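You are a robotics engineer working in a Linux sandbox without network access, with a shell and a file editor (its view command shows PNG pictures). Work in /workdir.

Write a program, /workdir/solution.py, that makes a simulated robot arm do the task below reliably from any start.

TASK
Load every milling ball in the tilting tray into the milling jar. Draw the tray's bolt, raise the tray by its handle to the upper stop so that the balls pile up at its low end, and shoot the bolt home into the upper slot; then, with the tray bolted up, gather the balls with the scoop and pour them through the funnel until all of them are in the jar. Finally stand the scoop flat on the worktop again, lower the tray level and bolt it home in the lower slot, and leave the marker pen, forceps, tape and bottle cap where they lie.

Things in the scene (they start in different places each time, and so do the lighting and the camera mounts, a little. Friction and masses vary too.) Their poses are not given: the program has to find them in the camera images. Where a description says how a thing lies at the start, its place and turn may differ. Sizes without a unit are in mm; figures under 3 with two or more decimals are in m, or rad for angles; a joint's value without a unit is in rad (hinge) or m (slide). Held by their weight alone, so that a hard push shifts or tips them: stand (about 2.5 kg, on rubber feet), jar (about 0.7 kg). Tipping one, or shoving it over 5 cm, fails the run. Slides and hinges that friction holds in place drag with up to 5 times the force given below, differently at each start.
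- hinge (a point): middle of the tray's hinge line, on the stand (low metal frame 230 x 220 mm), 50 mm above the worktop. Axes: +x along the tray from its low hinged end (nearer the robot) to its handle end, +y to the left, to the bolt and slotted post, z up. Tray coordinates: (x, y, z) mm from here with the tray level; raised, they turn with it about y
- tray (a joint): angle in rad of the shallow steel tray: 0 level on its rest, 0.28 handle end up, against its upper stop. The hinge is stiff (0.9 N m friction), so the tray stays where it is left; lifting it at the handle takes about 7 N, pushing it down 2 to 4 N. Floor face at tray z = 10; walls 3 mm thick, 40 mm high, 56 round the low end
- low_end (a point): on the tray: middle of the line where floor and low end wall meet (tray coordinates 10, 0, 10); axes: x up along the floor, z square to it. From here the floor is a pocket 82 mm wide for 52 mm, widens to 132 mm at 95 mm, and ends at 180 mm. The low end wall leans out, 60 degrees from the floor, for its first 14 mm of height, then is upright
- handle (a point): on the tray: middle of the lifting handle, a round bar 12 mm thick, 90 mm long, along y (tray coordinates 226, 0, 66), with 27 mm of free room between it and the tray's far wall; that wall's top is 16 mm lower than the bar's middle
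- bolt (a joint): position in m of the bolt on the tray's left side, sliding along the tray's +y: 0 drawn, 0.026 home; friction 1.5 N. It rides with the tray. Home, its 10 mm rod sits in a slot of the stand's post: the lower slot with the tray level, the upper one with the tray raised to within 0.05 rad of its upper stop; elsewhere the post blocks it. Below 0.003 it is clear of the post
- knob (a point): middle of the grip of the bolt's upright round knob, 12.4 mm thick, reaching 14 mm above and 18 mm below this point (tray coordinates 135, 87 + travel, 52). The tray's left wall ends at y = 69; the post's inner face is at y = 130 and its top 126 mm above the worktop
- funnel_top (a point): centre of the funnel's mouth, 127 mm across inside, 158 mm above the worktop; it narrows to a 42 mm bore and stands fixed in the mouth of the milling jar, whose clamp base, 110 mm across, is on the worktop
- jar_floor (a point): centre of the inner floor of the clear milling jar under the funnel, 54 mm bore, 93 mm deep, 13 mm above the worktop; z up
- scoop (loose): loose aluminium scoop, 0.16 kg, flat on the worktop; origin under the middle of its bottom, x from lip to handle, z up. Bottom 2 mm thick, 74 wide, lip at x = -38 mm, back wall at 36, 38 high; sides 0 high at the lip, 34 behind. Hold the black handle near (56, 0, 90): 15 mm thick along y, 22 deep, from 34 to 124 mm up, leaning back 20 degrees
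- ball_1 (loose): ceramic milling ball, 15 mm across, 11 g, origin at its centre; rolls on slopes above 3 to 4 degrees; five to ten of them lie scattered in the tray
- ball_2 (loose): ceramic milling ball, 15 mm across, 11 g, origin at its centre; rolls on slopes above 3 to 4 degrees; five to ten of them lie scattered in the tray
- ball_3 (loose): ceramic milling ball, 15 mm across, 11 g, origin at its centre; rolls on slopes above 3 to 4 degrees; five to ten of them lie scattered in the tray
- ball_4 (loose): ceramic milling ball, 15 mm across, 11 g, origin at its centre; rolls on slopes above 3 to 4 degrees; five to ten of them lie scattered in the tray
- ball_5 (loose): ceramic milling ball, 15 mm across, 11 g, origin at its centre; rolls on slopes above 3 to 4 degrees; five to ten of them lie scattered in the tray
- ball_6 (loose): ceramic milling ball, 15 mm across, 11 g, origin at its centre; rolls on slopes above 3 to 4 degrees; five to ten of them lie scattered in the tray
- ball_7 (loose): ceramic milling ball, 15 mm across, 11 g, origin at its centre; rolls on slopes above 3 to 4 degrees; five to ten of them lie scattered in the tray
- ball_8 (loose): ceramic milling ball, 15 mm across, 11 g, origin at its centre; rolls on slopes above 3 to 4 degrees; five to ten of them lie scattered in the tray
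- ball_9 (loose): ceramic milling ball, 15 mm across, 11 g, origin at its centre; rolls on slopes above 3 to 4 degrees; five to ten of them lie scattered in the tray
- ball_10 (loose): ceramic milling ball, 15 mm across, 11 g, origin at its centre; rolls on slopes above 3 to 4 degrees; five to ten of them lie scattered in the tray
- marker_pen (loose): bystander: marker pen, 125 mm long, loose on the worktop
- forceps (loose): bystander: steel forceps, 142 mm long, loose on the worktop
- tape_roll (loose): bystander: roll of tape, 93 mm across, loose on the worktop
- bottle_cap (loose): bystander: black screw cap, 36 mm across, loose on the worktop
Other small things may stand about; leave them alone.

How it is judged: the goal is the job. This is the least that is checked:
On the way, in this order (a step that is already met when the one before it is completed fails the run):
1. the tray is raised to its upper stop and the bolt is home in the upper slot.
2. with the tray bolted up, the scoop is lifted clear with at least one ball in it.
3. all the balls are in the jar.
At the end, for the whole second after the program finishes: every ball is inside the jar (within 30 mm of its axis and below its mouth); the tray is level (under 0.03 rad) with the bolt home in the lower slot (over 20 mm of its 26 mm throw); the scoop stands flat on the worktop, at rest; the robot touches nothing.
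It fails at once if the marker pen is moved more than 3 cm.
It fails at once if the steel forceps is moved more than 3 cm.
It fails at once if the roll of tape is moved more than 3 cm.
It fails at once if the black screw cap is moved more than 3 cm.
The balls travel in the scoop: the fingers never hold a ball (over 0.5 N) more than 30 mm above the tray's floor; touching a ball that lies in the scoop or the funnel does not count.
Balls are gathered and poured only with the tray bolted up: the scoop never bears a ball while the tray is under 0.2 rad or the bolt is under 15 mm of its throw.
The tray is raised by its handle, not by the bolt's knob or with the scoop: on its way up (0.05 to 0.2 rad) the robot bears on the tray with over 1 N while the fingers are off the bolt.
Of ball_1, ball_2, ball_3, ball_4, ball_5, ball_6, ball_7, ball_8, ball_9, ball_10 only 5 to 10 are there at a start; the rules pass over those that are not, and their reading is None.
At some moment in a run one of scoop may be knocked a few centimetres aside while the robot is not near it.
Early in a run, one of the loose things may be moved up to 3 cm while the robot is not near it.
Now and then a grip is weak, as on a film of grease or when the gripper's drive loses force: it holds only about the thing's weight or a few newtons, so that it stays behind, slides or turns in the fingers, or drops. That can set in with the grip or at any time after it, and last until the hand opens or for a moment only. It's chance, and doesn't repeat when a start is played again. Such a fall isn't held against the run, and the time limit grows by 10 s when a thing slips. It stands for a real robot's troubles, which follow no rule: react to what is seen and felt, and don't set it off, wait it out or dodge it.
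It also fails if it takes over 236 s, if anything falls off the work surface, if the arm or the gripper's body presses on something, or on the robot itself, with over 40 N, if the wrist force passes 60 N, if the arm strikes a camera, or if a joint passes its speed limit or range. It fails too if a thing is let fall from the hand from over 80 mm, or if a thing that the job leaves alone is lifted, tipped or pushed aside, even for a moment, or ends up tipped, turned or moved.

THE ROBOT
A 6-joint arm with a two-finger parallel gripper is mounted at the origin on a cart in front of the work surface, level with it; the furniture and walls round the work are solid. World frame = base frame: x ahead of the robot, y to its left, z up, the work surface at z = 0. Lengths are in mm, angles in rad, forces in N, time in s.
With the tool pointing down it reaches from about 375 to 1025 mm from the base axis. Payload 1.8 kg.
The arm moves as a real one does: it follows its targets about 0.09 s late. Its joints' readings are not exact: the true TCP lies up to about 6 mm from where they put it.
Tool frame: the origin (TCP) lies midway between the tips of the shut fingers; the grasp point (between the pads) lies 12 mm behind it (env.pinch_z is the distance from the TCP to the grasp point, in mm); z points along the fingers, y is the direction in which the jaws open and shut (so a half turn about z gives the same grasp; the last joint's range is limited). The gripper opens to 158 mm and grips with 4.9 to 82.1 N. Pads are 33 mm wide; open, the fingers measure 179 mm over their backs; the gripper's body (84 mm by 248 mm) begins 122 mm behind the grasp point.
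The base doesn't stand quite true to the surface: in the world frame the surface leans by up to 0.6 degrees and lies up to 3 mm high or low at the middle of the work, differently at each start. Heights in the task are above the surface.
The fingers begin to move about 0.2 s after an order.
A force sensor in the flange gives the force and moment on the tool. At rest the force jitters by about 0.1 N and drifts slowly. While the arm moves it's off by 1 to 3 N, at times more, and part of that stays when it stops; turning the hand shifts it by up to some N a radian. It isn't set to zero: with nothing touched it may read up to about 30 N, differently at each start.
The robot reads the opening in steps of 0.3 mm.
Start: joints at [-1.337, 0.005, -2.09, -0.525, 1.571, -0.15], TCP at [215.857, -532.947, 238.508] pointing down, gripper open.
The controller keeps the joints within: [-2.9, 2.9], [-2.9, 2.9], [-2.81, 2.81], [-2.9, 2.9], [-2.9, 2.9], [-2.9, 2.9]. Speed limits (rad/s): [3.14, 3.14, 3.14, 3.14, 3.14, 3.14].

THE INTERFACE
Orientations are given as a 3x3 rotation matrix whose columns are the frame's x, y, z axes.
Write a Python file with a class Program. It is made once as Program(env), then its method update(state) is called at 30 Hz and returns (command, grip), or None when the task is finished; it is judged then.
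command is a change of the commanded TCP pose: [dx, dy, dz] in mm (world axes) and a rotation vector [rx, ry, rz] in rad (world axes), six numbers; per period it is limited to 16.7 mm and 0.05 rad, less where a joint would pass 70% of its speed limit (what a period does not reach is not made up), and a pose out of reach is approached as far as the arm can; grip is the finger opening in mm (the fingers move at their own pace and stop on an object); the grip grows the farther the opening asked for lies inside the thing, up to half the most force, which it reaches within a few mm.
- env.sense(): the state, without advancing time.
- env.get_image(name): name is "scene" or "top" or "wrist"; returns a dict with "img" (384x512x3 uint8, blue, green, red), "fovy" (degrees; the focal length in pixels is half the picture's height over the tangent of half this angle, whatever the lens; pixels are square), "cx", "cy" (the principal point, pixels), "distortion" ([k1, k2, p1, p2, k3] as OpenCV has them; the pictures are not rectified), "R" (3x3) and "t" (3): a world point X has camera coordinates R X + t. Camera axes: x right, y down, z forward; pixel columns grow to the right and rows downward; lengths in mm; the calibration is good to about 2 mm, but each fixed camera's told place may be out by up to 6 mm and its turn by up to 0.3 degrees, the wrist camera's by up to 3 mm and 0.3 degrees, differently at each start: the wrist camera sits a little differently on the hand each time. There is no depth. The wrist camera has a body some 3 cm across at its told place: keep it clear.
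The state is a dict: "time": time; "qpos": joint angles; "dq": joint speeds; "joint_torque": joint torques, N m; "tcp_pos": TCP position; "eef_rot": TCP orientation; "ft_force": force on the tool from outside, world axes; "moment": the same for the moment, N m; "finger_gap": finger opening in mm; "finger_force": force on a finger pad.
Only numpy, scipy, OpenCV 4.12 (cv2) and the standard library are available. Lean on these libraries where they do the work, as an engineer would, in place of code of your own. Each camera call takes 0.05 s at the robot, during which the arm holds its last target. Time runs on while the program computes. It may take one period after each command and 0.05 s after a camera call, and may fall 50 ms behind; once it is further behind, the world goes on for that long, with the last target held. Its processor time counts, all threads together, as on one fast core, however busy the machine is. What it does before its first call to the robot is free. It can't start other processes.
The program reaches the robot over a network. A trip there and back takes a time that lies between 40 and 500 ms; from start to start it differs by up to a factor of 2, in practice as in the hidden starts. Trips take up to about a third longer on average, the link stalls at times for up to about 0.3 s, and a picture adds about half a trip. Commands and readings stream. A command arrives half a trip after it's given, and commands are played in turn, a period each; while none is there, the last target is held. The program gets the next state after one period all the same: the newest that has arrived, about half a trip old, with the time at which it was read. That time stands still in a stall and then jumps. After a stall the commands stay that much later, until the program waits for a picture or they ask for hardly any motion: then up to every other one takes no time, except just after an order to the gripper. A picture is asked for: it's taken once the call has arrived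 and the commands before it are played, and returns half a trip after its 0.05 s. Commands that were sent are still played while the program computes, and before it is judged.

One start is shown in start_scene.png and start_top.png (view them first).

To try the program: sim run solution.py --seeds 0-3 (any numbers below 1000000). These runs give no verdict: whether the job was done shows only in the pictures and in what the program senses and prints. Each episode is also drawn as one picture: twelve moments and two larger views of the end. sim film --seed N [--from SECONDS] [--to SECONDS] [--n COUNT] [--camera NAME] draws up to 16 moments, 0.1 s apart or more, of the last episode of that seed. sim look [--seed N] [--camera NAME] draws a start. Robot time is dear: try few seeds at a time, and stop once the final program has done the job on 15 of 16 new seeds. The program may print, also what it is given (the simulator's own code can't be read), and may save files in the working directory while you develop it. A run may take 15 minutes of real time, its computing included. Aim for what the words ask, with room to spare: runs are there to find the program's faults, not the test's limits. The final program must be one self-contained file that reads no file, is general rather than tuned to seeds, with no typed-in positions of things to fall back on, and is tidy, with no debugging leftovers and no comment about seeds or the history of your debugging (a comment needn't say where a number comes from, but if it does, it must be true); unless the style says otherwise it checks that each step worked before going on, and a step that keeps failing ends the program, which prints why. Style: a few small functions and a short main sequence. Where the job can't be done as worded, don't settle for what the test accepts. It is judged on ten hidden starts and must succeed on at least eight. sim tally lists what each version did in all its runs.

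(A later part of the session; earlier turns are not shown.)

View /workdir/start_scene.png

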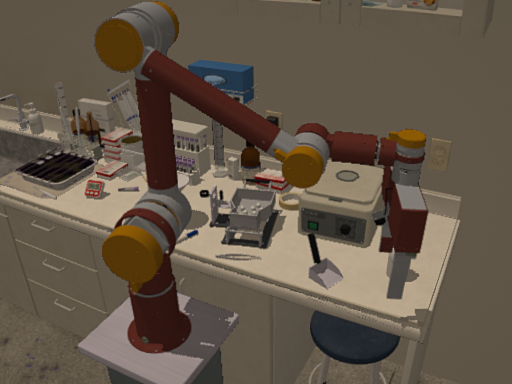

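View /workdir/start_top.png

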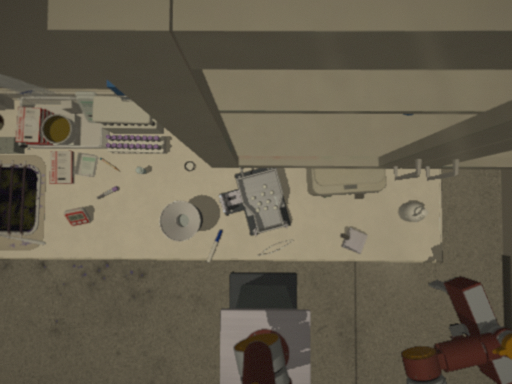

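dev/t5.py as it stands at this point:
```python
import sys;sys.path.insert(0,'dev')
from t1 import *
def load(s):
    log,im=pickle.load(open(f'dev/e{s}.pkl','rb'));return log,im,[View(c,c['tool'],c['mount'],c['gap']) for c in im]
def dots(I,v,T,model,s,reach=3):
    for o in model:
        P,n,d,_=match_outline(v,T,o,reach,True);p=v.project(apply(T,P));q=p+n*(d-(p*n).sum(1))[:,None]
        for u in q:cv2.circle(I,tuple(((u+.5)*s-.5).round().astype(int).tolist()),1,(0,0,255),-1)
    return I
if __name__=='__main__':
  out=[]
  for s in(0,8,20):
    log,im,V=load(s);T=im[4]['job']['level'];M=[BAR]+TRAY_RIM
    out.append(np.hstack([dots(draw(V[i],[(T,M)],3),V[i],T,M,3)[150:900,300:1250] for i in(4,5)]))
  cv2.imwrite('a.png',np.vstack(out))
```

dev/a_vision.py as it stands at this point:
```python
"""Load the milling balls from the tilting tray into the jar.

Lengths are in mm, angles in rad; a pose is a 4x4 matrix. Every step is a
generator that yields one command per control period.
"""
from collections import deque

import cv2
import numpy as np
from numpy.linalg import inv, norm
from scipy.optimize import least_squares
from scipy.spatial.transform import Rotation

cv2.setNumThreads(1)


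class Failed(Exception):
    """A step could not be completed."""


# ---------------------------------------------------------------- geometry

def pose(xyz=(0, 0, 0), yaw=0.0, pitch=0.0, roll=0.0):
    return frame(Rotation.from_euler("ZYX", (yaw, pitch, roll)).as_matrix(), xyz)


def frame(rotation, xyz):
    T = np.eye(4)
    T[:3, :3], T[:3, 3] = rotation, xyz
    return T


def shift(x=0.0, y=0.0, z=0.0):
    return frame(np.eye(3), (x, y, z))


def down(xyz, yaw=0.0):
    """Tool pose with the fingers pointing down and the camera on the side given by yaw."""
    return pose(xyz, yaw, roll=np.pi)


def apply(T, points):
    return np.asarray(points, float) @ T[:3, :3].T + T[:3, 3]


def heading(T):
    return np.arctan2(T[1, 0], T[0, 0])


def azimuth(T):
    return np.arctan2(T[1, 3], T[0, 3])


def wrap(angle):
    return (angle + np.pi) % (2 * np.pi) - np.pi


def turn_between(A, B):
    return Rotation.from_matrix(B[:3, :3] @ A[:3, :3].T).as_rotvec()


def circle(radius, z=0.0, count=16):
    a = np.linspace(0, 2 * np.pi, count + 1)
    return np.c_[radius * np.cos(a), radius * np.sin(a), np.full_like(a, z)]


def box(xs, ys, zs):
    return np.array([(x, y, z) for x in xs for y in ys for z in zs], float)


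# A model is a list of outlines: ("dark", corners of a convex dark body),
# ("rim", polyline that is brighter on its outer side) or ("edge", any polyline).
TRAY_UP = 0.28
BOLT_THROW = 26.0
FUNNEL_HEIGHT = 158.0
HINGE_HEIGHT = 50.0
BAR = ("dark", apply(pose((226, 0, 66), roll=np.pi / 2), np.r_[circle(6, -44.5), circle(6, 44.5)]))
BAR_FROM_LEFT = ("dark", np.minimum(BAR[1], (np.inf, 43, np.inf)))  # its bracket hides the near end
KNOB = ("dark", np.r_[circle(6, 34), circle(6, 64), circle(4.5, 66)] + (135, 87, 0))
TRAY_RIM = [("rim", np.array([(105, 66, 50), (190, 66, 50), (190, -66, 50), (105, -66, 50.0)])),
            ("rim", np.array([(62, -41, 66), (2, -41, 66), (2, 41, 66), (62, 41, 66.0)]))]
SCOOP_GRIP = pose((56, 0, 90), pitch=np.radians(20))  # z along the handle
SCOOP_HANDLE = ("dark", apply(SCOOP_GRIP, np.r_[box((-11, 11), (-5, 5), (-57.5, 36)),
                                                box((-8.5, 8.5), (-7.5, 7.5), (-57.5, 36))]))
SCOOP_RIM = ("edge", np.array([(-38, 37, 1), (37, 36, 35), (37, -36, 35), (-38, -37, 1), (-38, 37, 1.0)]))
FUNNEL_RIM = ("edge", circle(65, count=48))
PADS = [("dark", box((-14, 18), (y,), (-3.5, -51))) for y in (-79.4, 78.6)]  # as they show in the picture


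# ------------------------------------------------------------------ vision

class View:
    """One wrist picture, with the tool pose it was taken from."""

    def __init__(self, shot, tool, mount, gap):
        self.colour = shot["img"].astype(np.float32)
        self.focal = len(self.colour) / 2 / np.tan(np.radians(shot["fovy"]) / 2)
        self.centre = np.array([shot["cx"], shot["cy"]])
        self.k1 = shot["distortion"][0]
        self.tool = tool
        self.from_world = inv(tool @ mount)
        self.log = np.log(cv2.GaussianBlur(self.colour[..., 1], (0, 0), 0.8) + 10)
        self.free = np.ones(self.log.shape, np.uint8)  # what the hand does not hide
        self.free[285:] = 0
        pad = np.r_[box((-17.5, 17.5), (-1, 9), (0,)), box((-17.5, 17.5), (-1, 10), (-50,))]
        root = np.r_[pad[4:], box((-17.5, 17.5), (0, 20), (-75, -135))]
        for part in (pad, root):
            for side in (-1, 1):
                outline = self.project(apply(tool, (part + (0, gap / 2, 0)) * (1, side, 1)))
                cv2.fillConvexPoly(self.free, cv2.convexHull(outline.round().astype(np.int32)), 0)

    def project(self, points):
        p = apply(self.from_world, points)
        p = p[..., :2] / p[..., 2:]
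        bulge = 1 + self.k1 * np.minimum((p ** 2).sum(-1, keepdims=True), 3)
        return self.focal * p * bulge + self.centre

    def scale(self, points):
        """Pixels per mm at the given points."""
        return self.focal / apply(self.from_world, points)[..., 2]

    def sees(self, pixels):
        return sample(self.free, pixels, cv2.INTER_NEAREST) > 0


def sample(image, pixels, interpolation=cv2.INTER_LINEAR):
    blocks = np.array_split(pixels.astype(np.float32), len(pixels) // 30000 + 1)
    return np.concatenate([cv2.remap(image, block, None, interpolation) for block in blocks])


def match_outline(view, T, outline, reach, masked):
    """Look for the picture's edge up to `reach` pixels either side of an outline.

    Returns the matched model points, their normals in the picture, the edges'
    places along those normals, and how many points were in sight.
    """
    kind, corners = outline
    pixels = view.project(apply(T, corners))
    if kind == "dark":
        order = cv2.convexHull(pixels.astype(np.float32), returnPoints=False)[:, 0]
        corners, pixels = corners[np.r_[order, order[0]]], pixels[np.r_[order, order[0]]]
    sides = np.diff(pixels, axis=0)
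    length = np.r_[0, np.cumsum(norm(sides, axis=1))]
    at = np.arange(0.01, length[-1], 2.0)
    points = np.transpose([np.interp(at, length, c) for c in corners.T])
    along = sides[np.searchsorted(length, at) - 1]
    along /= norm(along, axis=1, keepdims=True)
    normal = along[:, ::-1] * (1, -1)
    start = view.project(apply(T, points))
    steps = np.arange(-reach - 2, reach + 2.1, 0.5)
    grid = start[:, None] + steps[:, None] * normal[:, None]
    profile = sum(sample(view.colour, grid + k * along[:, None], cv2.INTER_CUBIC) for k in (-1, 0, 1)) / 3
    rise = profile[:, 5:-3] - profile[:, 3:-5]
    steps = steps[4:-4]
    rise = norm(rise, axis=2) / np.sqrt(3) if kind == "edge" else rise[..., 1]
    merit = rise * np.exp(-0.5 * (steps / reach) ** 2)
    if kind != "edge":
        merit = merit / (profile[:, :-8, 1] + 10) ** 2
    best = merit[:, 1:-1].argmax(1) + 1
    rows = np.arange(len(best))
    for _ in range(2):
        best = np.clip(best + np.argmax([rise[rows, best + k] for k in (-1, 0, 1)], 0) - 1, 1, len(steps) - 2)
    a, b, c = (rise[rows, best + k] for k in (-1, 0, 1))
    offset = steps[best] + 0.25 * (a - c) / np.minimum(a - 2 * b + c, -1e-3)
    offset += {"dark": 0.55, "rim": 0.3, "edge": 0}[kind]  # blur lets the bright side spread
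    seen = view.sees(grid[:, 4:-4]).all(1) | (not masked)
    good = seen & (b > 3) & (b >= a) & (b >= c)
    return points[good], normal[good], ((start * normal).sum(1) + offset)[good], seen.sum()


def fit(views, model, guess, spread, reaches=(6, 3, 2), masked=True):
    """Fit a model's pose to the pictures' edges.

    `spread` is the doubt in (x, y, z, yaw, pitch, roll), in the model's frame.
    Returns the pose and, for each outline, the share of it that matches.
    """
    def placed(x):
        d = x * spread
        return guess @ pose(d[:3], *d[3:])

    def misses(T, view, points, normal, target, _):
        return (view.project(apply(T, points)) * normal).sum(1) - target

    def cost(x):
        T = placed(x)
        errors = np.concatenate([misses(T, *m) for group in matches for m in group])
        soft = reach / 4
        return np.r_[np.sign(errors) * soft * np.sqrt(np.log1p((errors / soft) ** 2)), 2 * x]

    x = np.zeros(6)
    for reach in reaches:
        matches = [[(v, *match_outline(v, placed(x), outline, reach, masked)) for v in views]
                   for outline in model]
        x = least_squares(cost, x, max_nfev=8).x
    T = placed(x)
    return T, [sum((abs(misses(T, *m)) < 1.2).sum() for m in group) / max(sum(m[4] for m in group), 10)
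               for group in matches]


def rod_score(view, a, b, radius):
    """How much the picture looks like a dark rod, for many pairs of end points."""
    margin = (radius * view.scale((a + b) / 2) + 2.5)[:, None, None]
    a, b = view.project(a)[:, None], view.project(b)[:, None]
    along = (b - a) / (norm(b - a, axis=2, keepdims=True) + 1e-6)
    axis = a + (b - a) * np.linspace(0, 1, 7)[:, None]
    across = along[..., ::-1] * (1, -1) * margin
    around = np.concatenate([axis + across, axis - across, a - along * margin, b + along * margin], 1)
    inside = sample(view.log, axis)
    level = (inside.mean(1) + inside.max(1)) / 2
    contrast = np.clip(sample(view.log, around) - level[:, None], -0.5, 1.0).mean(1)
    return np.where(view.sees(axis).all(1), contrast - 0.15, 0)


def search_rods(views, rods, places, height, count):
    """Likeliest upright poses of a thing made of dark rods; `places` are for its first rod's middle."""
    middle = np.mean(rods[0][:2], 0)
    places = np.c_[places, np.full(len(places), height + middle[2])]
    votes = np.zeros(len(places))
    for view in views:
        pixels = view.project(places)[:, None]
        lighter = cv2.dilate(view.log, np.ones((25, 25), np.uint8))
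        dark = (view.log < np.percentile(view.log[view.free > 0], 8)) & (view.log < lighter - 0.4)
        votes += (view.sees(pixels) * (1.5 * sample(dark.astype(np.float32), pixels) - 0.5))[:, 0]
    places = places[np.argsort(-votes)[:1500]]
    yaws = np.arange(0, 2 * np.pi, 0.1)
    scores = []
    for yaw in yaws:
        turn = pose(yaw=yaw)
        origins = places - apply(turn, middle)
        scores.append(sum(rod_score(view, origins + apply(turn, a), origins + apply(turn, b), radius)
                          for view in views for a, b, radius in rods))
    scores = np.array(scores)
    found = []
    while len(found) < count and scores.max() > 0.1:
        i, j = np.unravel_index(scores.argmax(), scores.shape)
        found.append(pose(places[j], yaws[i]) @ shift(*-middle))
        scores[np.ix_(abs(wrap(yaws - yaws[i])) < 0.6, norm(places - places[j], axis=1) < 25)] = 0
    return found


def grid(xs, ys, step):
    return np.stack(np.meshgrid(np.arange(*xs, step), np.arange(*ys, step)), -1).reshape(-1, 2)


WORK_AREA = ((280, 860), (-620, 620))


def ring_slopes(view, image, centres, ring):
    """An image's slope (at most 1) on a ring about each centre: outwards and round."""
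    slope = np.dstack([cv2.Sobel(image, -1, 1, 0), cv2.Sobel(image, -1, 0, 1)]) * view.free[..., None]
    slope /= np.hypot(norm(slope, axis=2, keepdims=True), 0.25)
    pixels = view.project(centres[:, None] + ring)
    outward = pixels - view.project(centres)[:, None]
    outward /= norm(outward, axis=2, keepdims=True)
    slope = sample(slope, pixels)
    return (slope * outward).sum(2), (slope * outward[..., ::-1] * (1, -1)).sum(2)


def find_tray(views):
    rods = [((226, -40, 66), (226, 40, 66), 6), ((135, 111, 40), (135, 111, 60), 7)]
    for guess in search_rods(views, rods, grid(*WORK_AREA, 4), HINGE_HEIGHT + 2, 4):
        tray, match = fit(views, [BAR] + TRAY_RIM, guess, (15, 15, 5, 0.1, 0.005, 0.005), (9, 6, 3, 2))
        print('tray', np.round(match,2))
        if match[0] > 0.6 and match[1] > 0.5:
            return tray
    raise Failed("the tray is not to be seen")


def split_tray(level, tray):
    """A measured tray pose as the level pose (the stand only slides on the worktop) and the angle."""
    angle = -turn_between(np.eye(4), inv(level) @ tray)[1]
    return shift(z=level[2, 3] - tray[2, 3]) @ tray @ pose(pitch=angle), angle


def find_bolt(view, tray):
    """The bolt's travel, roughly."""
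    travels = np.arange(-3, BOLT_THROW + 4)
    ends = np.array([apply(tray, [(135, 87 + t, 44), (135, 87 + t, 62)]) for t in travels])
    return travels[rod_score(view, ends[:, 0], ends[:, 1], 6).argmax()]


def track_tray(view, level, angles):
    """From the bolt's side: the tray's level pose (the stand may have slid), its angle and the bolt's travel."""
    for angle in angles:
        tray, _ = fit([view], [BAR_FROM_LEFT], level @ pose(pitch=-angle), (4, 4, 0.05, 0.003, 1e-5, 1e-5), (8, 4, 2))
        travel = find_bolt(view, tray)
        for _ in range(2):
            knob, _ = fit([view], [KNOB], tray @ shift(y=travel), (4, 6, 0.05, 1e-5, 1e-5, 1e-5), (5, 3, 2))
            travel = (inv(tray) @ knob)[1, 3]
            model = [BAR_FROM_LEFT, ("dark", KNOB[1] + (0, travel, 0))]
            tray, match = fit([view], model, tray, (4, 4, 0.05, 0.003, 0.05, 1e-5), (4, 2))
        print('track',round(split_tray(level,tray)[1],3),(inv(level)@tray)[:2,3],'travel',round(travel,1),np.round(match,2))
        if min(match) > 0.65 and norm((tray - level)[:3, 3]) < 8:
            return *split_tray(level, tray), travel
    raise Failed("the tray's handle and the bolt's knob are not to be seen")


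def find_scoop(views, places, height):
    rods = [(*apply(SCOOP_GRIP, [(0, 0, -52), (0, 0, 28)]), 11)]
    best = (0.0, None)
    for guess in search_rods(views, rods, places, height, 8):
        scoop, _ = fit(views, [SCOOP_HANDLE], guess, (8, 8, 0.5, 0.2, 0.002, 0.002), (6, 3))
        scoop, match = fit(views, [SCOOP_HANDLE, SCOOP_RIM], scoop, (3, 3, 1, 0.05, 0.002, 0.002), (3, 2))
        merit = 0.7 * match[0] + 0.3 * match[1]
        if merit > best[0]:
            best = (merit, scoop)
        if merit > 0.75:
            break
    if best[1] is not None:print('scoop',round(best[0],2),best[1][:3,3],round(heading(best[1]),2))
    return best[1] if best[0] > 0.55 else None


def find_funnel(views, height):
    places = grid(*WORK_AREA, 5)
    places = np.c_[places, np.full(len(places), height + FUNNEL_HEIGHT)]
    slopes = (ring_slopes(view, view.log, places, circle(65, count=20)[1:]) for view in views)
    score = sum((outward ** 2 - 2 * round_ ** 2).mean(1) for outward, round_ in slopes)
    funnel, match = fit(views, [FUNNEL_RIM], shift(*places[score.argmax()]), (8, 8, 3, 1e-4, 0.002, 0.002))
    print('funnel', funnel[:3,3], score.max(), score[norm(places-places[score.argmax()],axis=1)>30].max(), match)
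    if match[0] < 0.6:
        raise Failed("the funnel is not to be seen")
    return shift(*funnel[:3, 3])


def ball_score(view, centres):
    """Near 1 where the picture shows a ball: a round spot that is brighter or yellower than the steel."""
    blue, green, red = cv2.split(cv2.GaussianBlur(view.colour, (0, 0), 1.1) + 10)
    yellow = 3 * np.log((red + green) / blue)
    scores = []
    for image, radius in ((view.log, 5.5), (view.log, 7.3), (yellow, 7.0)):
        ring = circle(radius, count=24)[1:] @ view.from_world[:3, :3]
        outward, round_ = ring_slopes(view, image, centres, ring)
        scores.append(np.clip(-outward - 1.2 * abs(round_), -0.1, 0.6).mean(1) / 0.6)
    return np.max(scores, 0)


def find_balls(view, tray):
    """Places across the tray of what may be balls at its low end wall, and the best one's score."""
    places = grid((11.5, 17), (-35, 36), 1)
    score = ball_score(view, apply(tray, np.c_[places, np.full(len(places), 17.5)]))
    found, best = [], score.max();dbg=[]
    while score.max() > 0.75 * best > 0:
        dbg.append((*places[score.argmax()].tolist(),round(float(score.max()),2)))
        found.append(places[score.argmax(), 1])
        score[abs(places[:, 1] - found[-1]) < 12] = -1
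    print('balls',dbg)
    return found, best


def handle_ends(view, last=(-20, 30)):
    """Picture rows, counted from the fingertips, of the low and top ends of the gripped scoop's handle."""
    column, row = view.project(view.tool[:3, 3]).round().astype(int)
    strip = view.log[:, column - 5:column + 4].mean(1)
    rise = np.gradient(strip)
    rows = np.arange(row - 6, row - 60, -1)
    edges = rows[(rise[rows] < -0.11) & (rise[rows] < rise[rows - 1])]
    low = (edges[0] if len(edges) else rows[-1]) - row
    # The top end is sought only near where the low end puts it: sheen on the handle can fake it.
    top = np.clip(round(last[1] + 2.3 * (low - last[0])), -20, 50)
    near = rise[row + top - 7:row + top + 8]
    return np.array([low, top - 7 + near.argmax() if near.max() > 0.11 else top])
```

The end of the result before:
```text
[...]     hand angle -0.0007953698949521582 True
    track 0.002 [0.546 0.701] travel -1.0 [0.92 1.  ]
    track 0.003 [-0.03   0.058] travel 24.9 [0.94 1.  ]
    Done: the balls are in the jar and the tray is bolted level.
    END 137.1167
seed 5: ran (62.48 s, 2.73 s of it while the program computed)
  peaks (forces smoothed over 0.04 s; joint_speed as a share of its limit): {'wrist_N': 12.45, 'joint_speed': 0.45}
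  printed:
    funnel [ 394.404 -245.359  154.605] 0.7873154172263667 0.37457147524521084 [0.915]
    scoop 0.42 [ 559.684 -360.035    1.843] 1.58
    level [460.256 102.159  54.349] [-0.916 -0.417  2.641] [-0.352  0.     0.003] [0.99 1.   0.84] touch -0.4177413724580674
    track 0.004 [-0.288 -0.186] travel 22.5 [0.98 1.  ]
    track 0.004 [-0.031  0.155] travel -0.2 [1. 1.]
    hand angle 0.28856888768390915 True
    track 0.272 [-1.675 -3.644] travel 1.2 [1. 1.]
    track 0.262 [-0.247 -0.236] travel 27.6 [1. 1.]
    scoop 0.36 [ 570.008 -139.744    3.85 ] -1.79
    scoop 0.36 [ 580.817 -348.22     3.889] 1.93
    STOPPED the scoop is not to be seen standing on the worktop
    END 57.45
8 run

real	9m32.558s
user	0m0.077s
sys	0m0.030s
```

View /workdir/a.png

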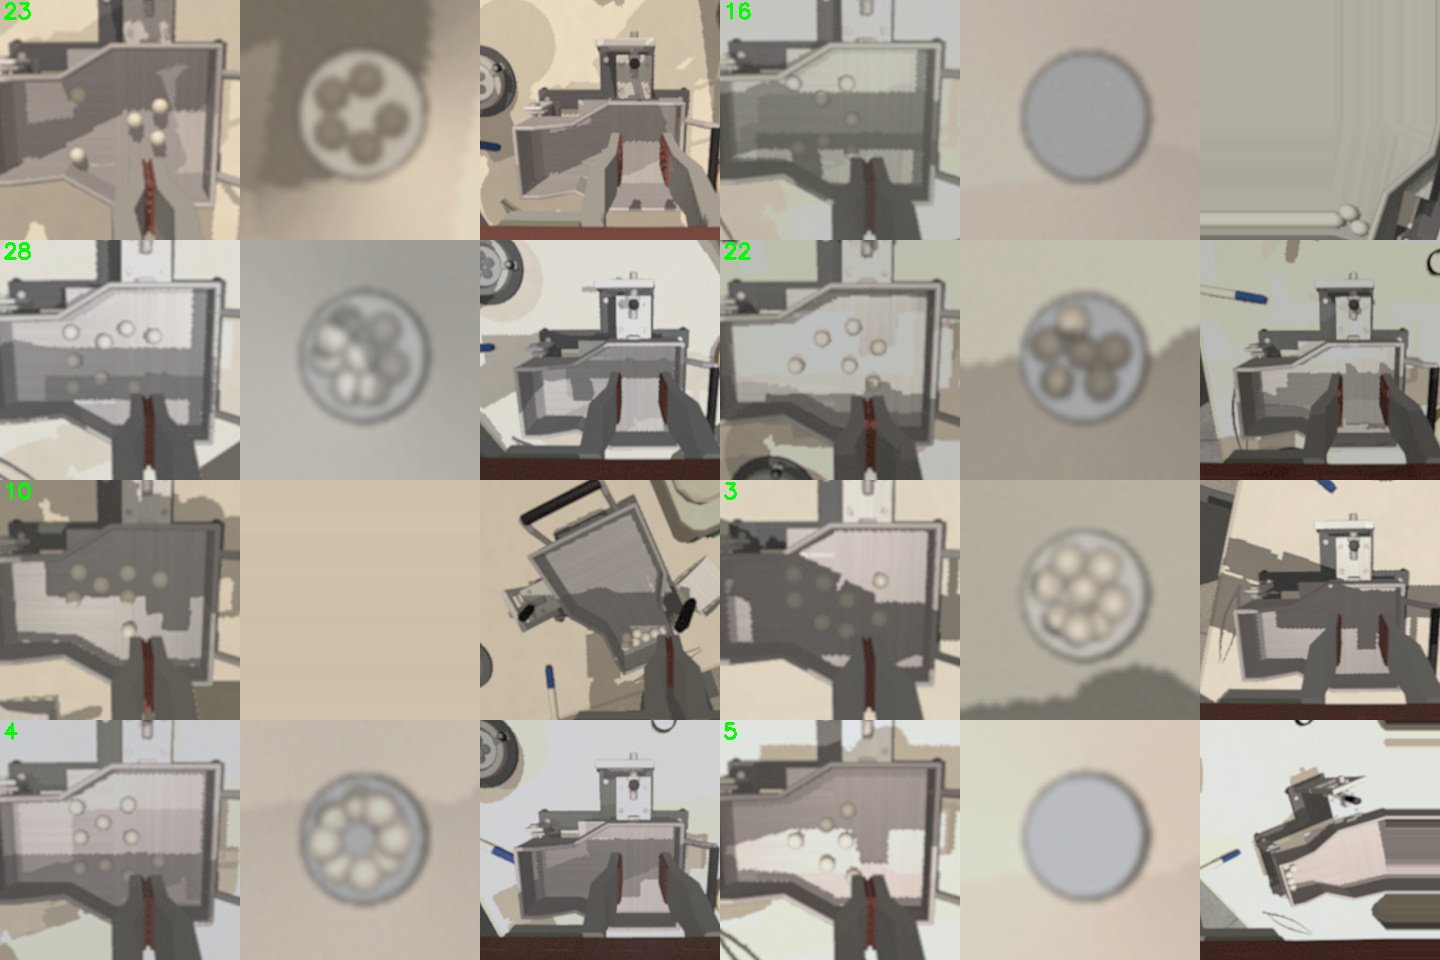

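```bash
cd /workdir; cat > dev/t11.py <<'E'
import sys;sys.path.insert(0,'dev')
from t5 import *
out=[]
for s in(16,10,4,22):
    log,im,V=load(s)
    for i in range(len(V)):
        j=im[i]['job']
        if 'scoop' in j and 45<im[i]['gap']<55:
            S=j['scoop'];M=[SCOOP_HANDLE,SCOOP_RIM];I=dots(draw(V[i],[(S,M)],5),V[i],S,M,5,4);out.append(I[600:1100,1150:1600]);break
log,im,V=load(5);a=np.hstack([im[i]['img'][:300] for i in(2,3)]+[im[-6]['img'][:300],im[-7]['img'][:300]])
cv2.imwrite('a.png',np.vstack([np.hstack(out),cv2.resize(a,(1800,264))]))
log,im,V=load(10)
for l in log[-40::8]:print(l[0]['time'],l[0]['tcp_pos'],l[0]['ft_force'],l[0]['finger_gap'])
E
python3 dev/t11.py; sim film --seed 10 --from 73 --to 74.4 --n 4 --camera wrist; sim film --seed 10 --from 73 --to 74.4 --n 2 --camera scene;sim film --seed 10 --from 60 --to 74.4 --n 2 --camera top; python3 -c "
import cv2,numpy as np,glob,os
f=sorted(glob.glob('pics/part_*_10.png'),key=os.path.getmtime)[-3:];cv2.imwrite('b.png',np.vstack([cv2.imread(x) for x in f]))"
```

View /workdir/a.png

View /workdir/b.png

```text
68.8417 [ 458.898 -119.955   86.462] [ 5.921 15.372 15.944] 14.84
69.1167 [ 459.366 -120.209   86.23 ] [ 5.652 15.859 16.376] 14.84
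69.3833 [ 459.6   -120.437   86.289] [ 5.87  15.151 14.947] 14.84
69.65 [ 457.702 -121.074   85.176] [ 5.473 11.01   7.914] 39.76
69.9167 [ 457.558 -122.753   85.419] [ 4.978 10.772  9.188] 49.839999999999996
picture: /workdir/pics/part_2_10.png
picture: /workdir/pics/part_3_10.png
picture: /workdir/pics/part_4_10.png
```

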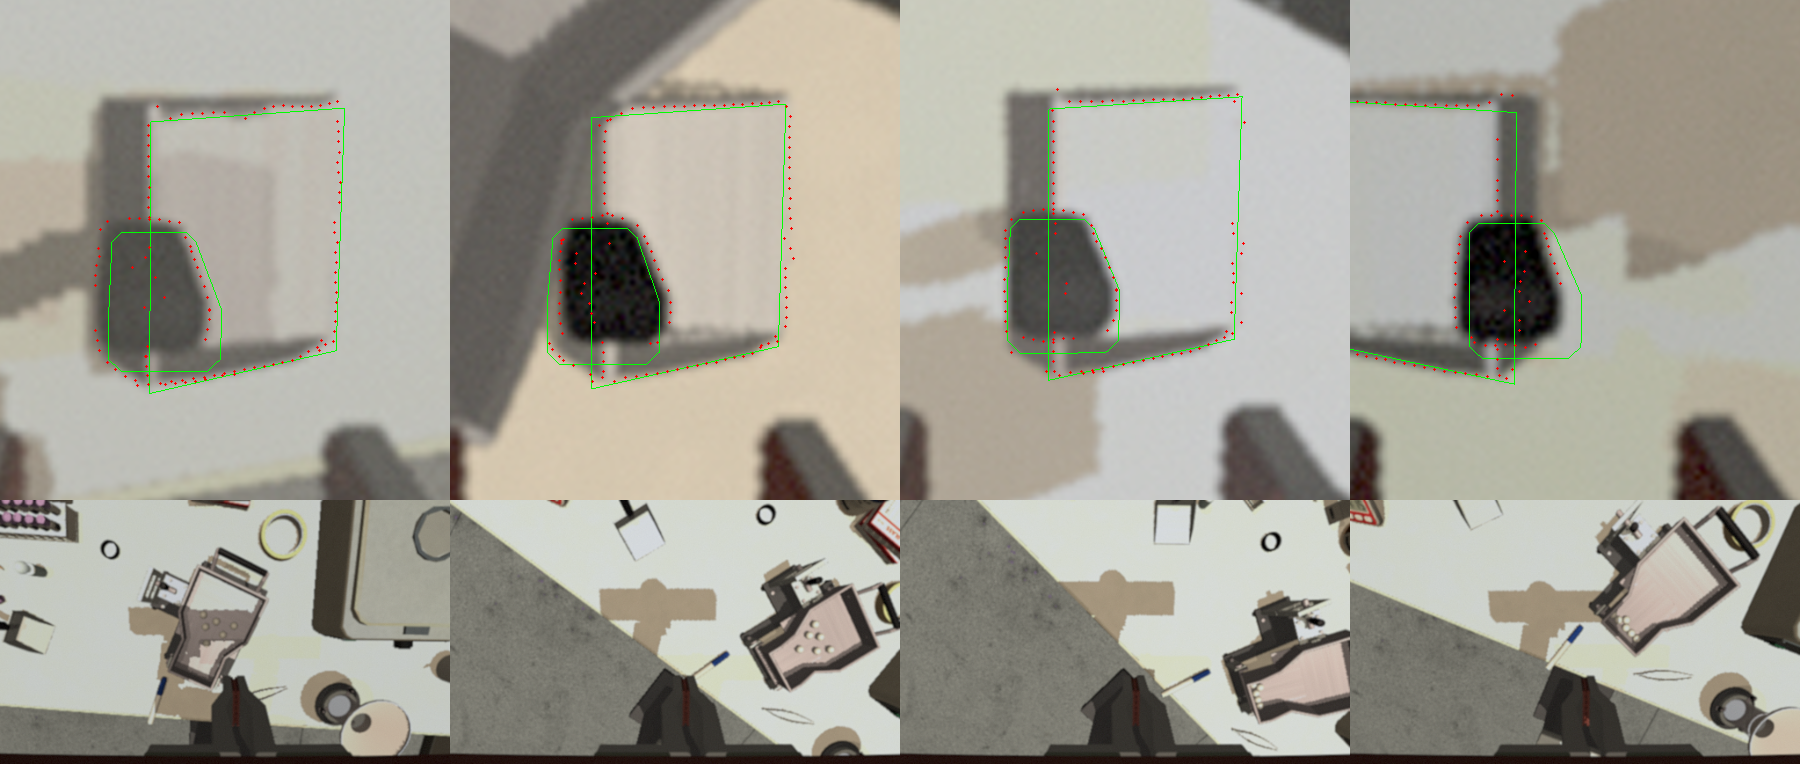

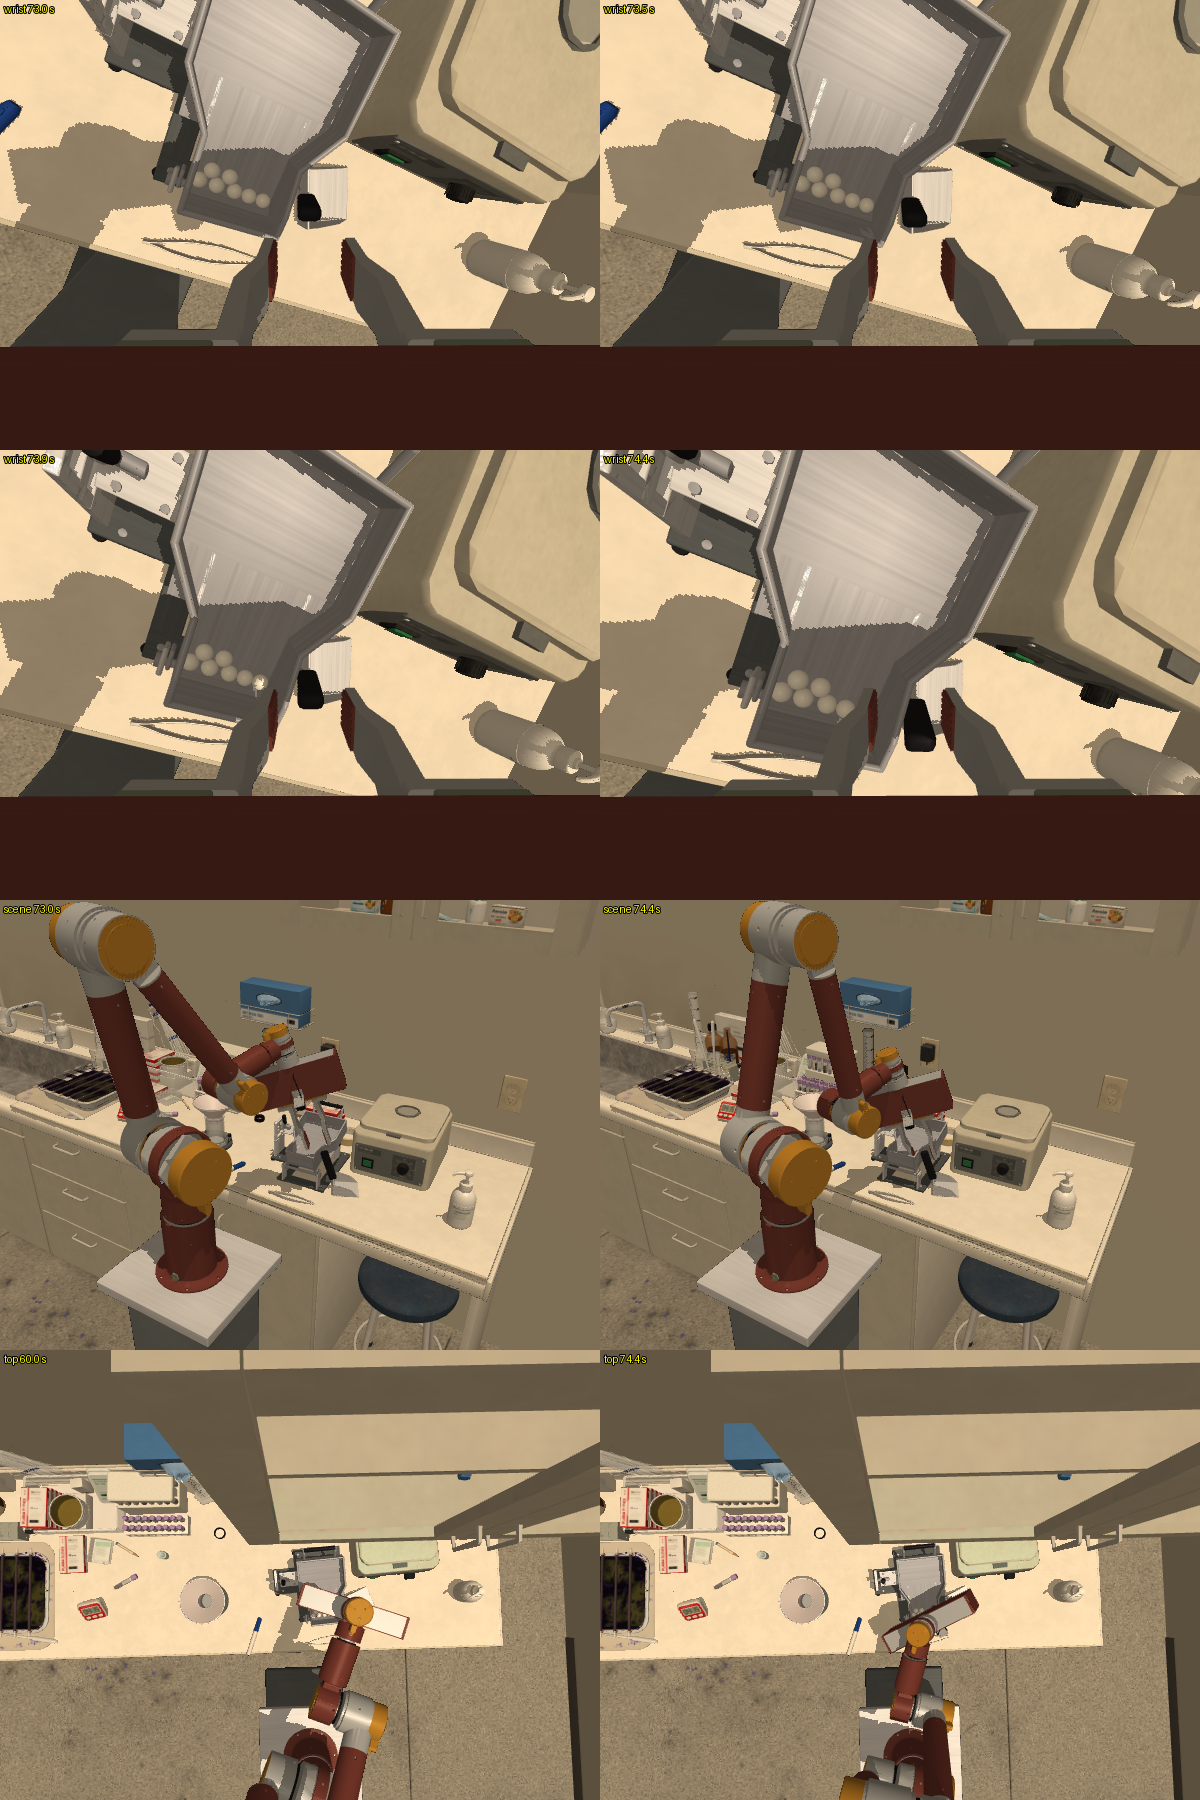

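```bash
cd /workdir; cat > dev/hb.py <<'E'
import sys;sys.path.insert(0,'dev')
from t5 import *
D=[]
for s in(23,28,22,10,3,4,0,11,25):
    log,im,V=load(s);k=[i for i in range(9,len(V)) if im[i]['gap']<2][:2];j=im[k[1]+1]['job']
    S=find_scoop([V[i] for i in k],grid((-100,100),(-100,100),3)+j['scoop'][:2,3],float(j['worktop']));D.append(([V[i] for i in k],S))
    i=k[1]+1;S=fit([V[i]],[SCOOP_HANDLE,SCOOP_RIM],j['scoop'],(8,8,.2,.004,.001,.001),(9,5,3,2))[0];D.append(([V[i]],S))
dirs=np.array([d for d in box((-1,0,1),(-1,0,1),(-1,0,1)) if d.any()]);dirs/=norm(dirs,axis=1,keepdims=True)
def shape(g):
    a,b,lo,hi,r=np.array([11,7.5,-57.5,36,3])+g
    return apply(SCOOP_GRIP,(box((-a+r,a-r),(-b+r,b-r),(lo+r,hi-r))[:,None]+r*dirs).reshape(-1,3))
sig=np.r_[1,1,4,4,2,np.tile([4,4,1,.03],len(D))];x=np.zeros(len(sig))
P=lambda x,k:D[k][1]@pose(x[5+4*k:8+4*k],x[8+4*k])
for reach in(4,3,3,2,2):
    M=[]
    for k,(vs,_) in enumerate(D):
        for v in vs:
            p,n,d,_=match_outline(v,P(x,k),('dark',shape(x[:5])),reach,True);M.append((k,v,None,n,d))
            p,n,d,_=match_outline(v,P(x,k),SCOOP_RIM,reach,True);M.append((k,v,p,n,d))
    def res(x):
        sh=shape(x[:5]);e=np.concatenate([((v.project(apply(P(x,k),sh))@n.T).max(0)-d) if p is None else .5*((v.project(apply(P(x,k),p))*n).sum(1)-d) for k,v,p,n,d in M])
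        return np.r_[np.sign(e)*.5*np.sqrt(np.log1p((e/.5)**2)),x/sig]
    r=least_squares(res,x,x_scale=sig,max_nfev=6);x=r.x;print(np.array([11,7.5,-57.5,36,3])+x[:5],np.median(abs(r.fun)))
print(x[5:].reshape(-1,4))
E
OMP_NUM_THREADS=1 python3 dev/hb.py | grep -v scoop
cat > dev/t12.py <<'E'
import sys;sys.path.insert(0,'dev')
from t5 import *
for s in(3,25,10,23):
    log,im,V=load(s);level=im[6]['job']['level'];print(s)
    for i in range(6,len(V)):
        j=im[i]['job'];T=j['level']@pose(pitch=-j['angle']);L=(inv(T)@im[i]['tool'])[:3,3]
        if norm(L-(140,35,115))<5:old=level;level,a,t=track_tray(V[i],level,(float(j['angle']),));print('   yaw',round(heading(inv(old)@level),4))
E
sed -i 's/(4, 4, 0.05, 0.003, 1e-5, 1e-5)/(4, 4, 0.05, 0.02, 1e-5, 1e-5)/; s/(4, 4, 0.05, 0.003, 0.05, 1e-5)/(4, 4, 0.05, 0.02, 0.05, 1e-5)/' dev/a_vision.py; python3 dev/t12.py | paste - - 
```

```text
[ 10.936   7.522 -59.838  36.101   5.371] 0.3162390555467306
[ 11.075   7.626 -60.181  35.742   5.414] 0.2865403240880702
[ 11.097   7.685 -60.276  35.758   5.545] 0.28801256402707254
[ 11.132   7.695 -60.323  35.651   5.576] 0.25929198500222206
[ 11.132   7.695 -60.324  35.647   5.576] 0.2598084962221419
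[[ 0.263 -0.205 -0.912 -0.004]
 [-0.345 -0.512  0.055  0.018]
 [-2.016  1.627 -1.073 -0.04 ]
 [ 0.315 -0.47   0.156  0.022]
 [-0.845  0.768  0.015 -0.023]
 [ 0.491 -0.136  0.25   0.019]
 [-0.135  1.308  0.573 -0.021]
 [-0.126 -0.386  0.096 -0.018]
 [-0.276 -2.078 -0.576  0.042]
 [-0.942 -0.282 -0.042  0.023]
 [ 2.045 -0.178 -0.388 -0.006]
 [-0.193 -0.124  0.253 -0.018]
 [-0.884  0.14  -1.707 -0.009]
 [-0.459  0.277  0.287  0.009]
 [ 0.704 -0.153 -1.512  0.004]
 [ 0.282  0.138 -0.015 -0.017]
 [ 1.806 -0.138  0.617  0.004]
 [ 0.327  0.235  0.433  0.006]]
3	track 0.003 [-0.386 -0.421] travel 25.7 [0.98 0.8 ]
   yaw -0.0	track 0.002 [-0.875  0.259] travel -0.5 [1.  0.9]
   yaw 0.002	track 0.281 [-1.37   1.028] travel -0.5 [1.   0.95]
   yaw 0.0099	track 0.287 [-0.602  0.289] travel 25.4 [0.98 1.  ]
   yaw 0.0013	track 0.268 [ 0.066 -1.133] travel 26.0 [1.   0.95]
   yaw 0.0048	track 0.278 [-1.151 -0.395] travel -0.3 [0.96 1.  ]
   yaw 0.0006	track 0.003 [0.514 0.525] travel -0.7 [1.   0.86]
   yaw 0.0002	track 0.009 [-0.103  0.429] travel 25.2 [1. 1.]
   yaw -0.0015	25
track 0.001 [-0.69   0.024] travel 22.8 [0.98 1.  ]	   yaw -0.0019
track 0.002 [0.018 0.02 ] travel -0.2 [0.98 1.  ]	   yaw 0.0006
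track 0.285 [-0.922  0.224] travel -0.2 [0.98 1.  ]	   yaw -0.0026
track 0.288 [-2.946  0.67 ] travel 25.4 [1. 1.]	   yaw 0.0087
track 0.262 [-0.437 -0.065] travel 25.6 [0.98 1.  ]	   yaw 0.0002
track 0.27 [-1.451 -0.53 ] travel -0.9 [1. 1.]	   yaw 0.002
track 0.005 [-0.501 -0.534] travel -0.4 [0.94 1.  ]	   yaw 0.0021
track 0.008 [-1.523  0.782] travel 25.3 [0.95 1.  ]	   yaw 0.005
10	track 0.005 [-0.009 -0.229] travel 25.8 [0.83 1.  ]
   yaw -0.004	track 0.006 [0.081 0.455] travel -0.3 [0.91 1.  ]
   yaw 0.0003	track 0.285 [-2.453  1.263] travel 0.0 [0.96 1.  ]
   yaw 0.0101	track 0.286 [-0.931  1.546] travel 25.7 [1. 1.]
   yaw -0.0008	23
track 0.004 [ 0.474 -0.983] travel 24.2 [0.98 0.95]	   yaw -0.0005
track 0.006 [-0.456 -0.508] travel -0.4 [0.98 1.  ]	   yaw 0.0004
track 0.282 [-2.595 -1.31 ] travel 0.2 [1. 1.]	   yaw -0.0124
track 0.276 [-1.042  1.136] travel 25.3 [1. 1.]	   yaw 0.0022
track 0.257 [-0.244  0.749] travel 25.0 [1. 1.]	   yaw -0.0027
track 0.257 [-0.487 -0.95 ] travel -0.2 [1. 1.]	   yaw 0.0013
track 0.004 [ 1.076 -0.791] travel -0.4 [1. 1.]	   yaw 0.0049
track 0.005 [-0.006 -0.31 ] travel 26.2 [1. 1.]	   yaw 0.0002
```

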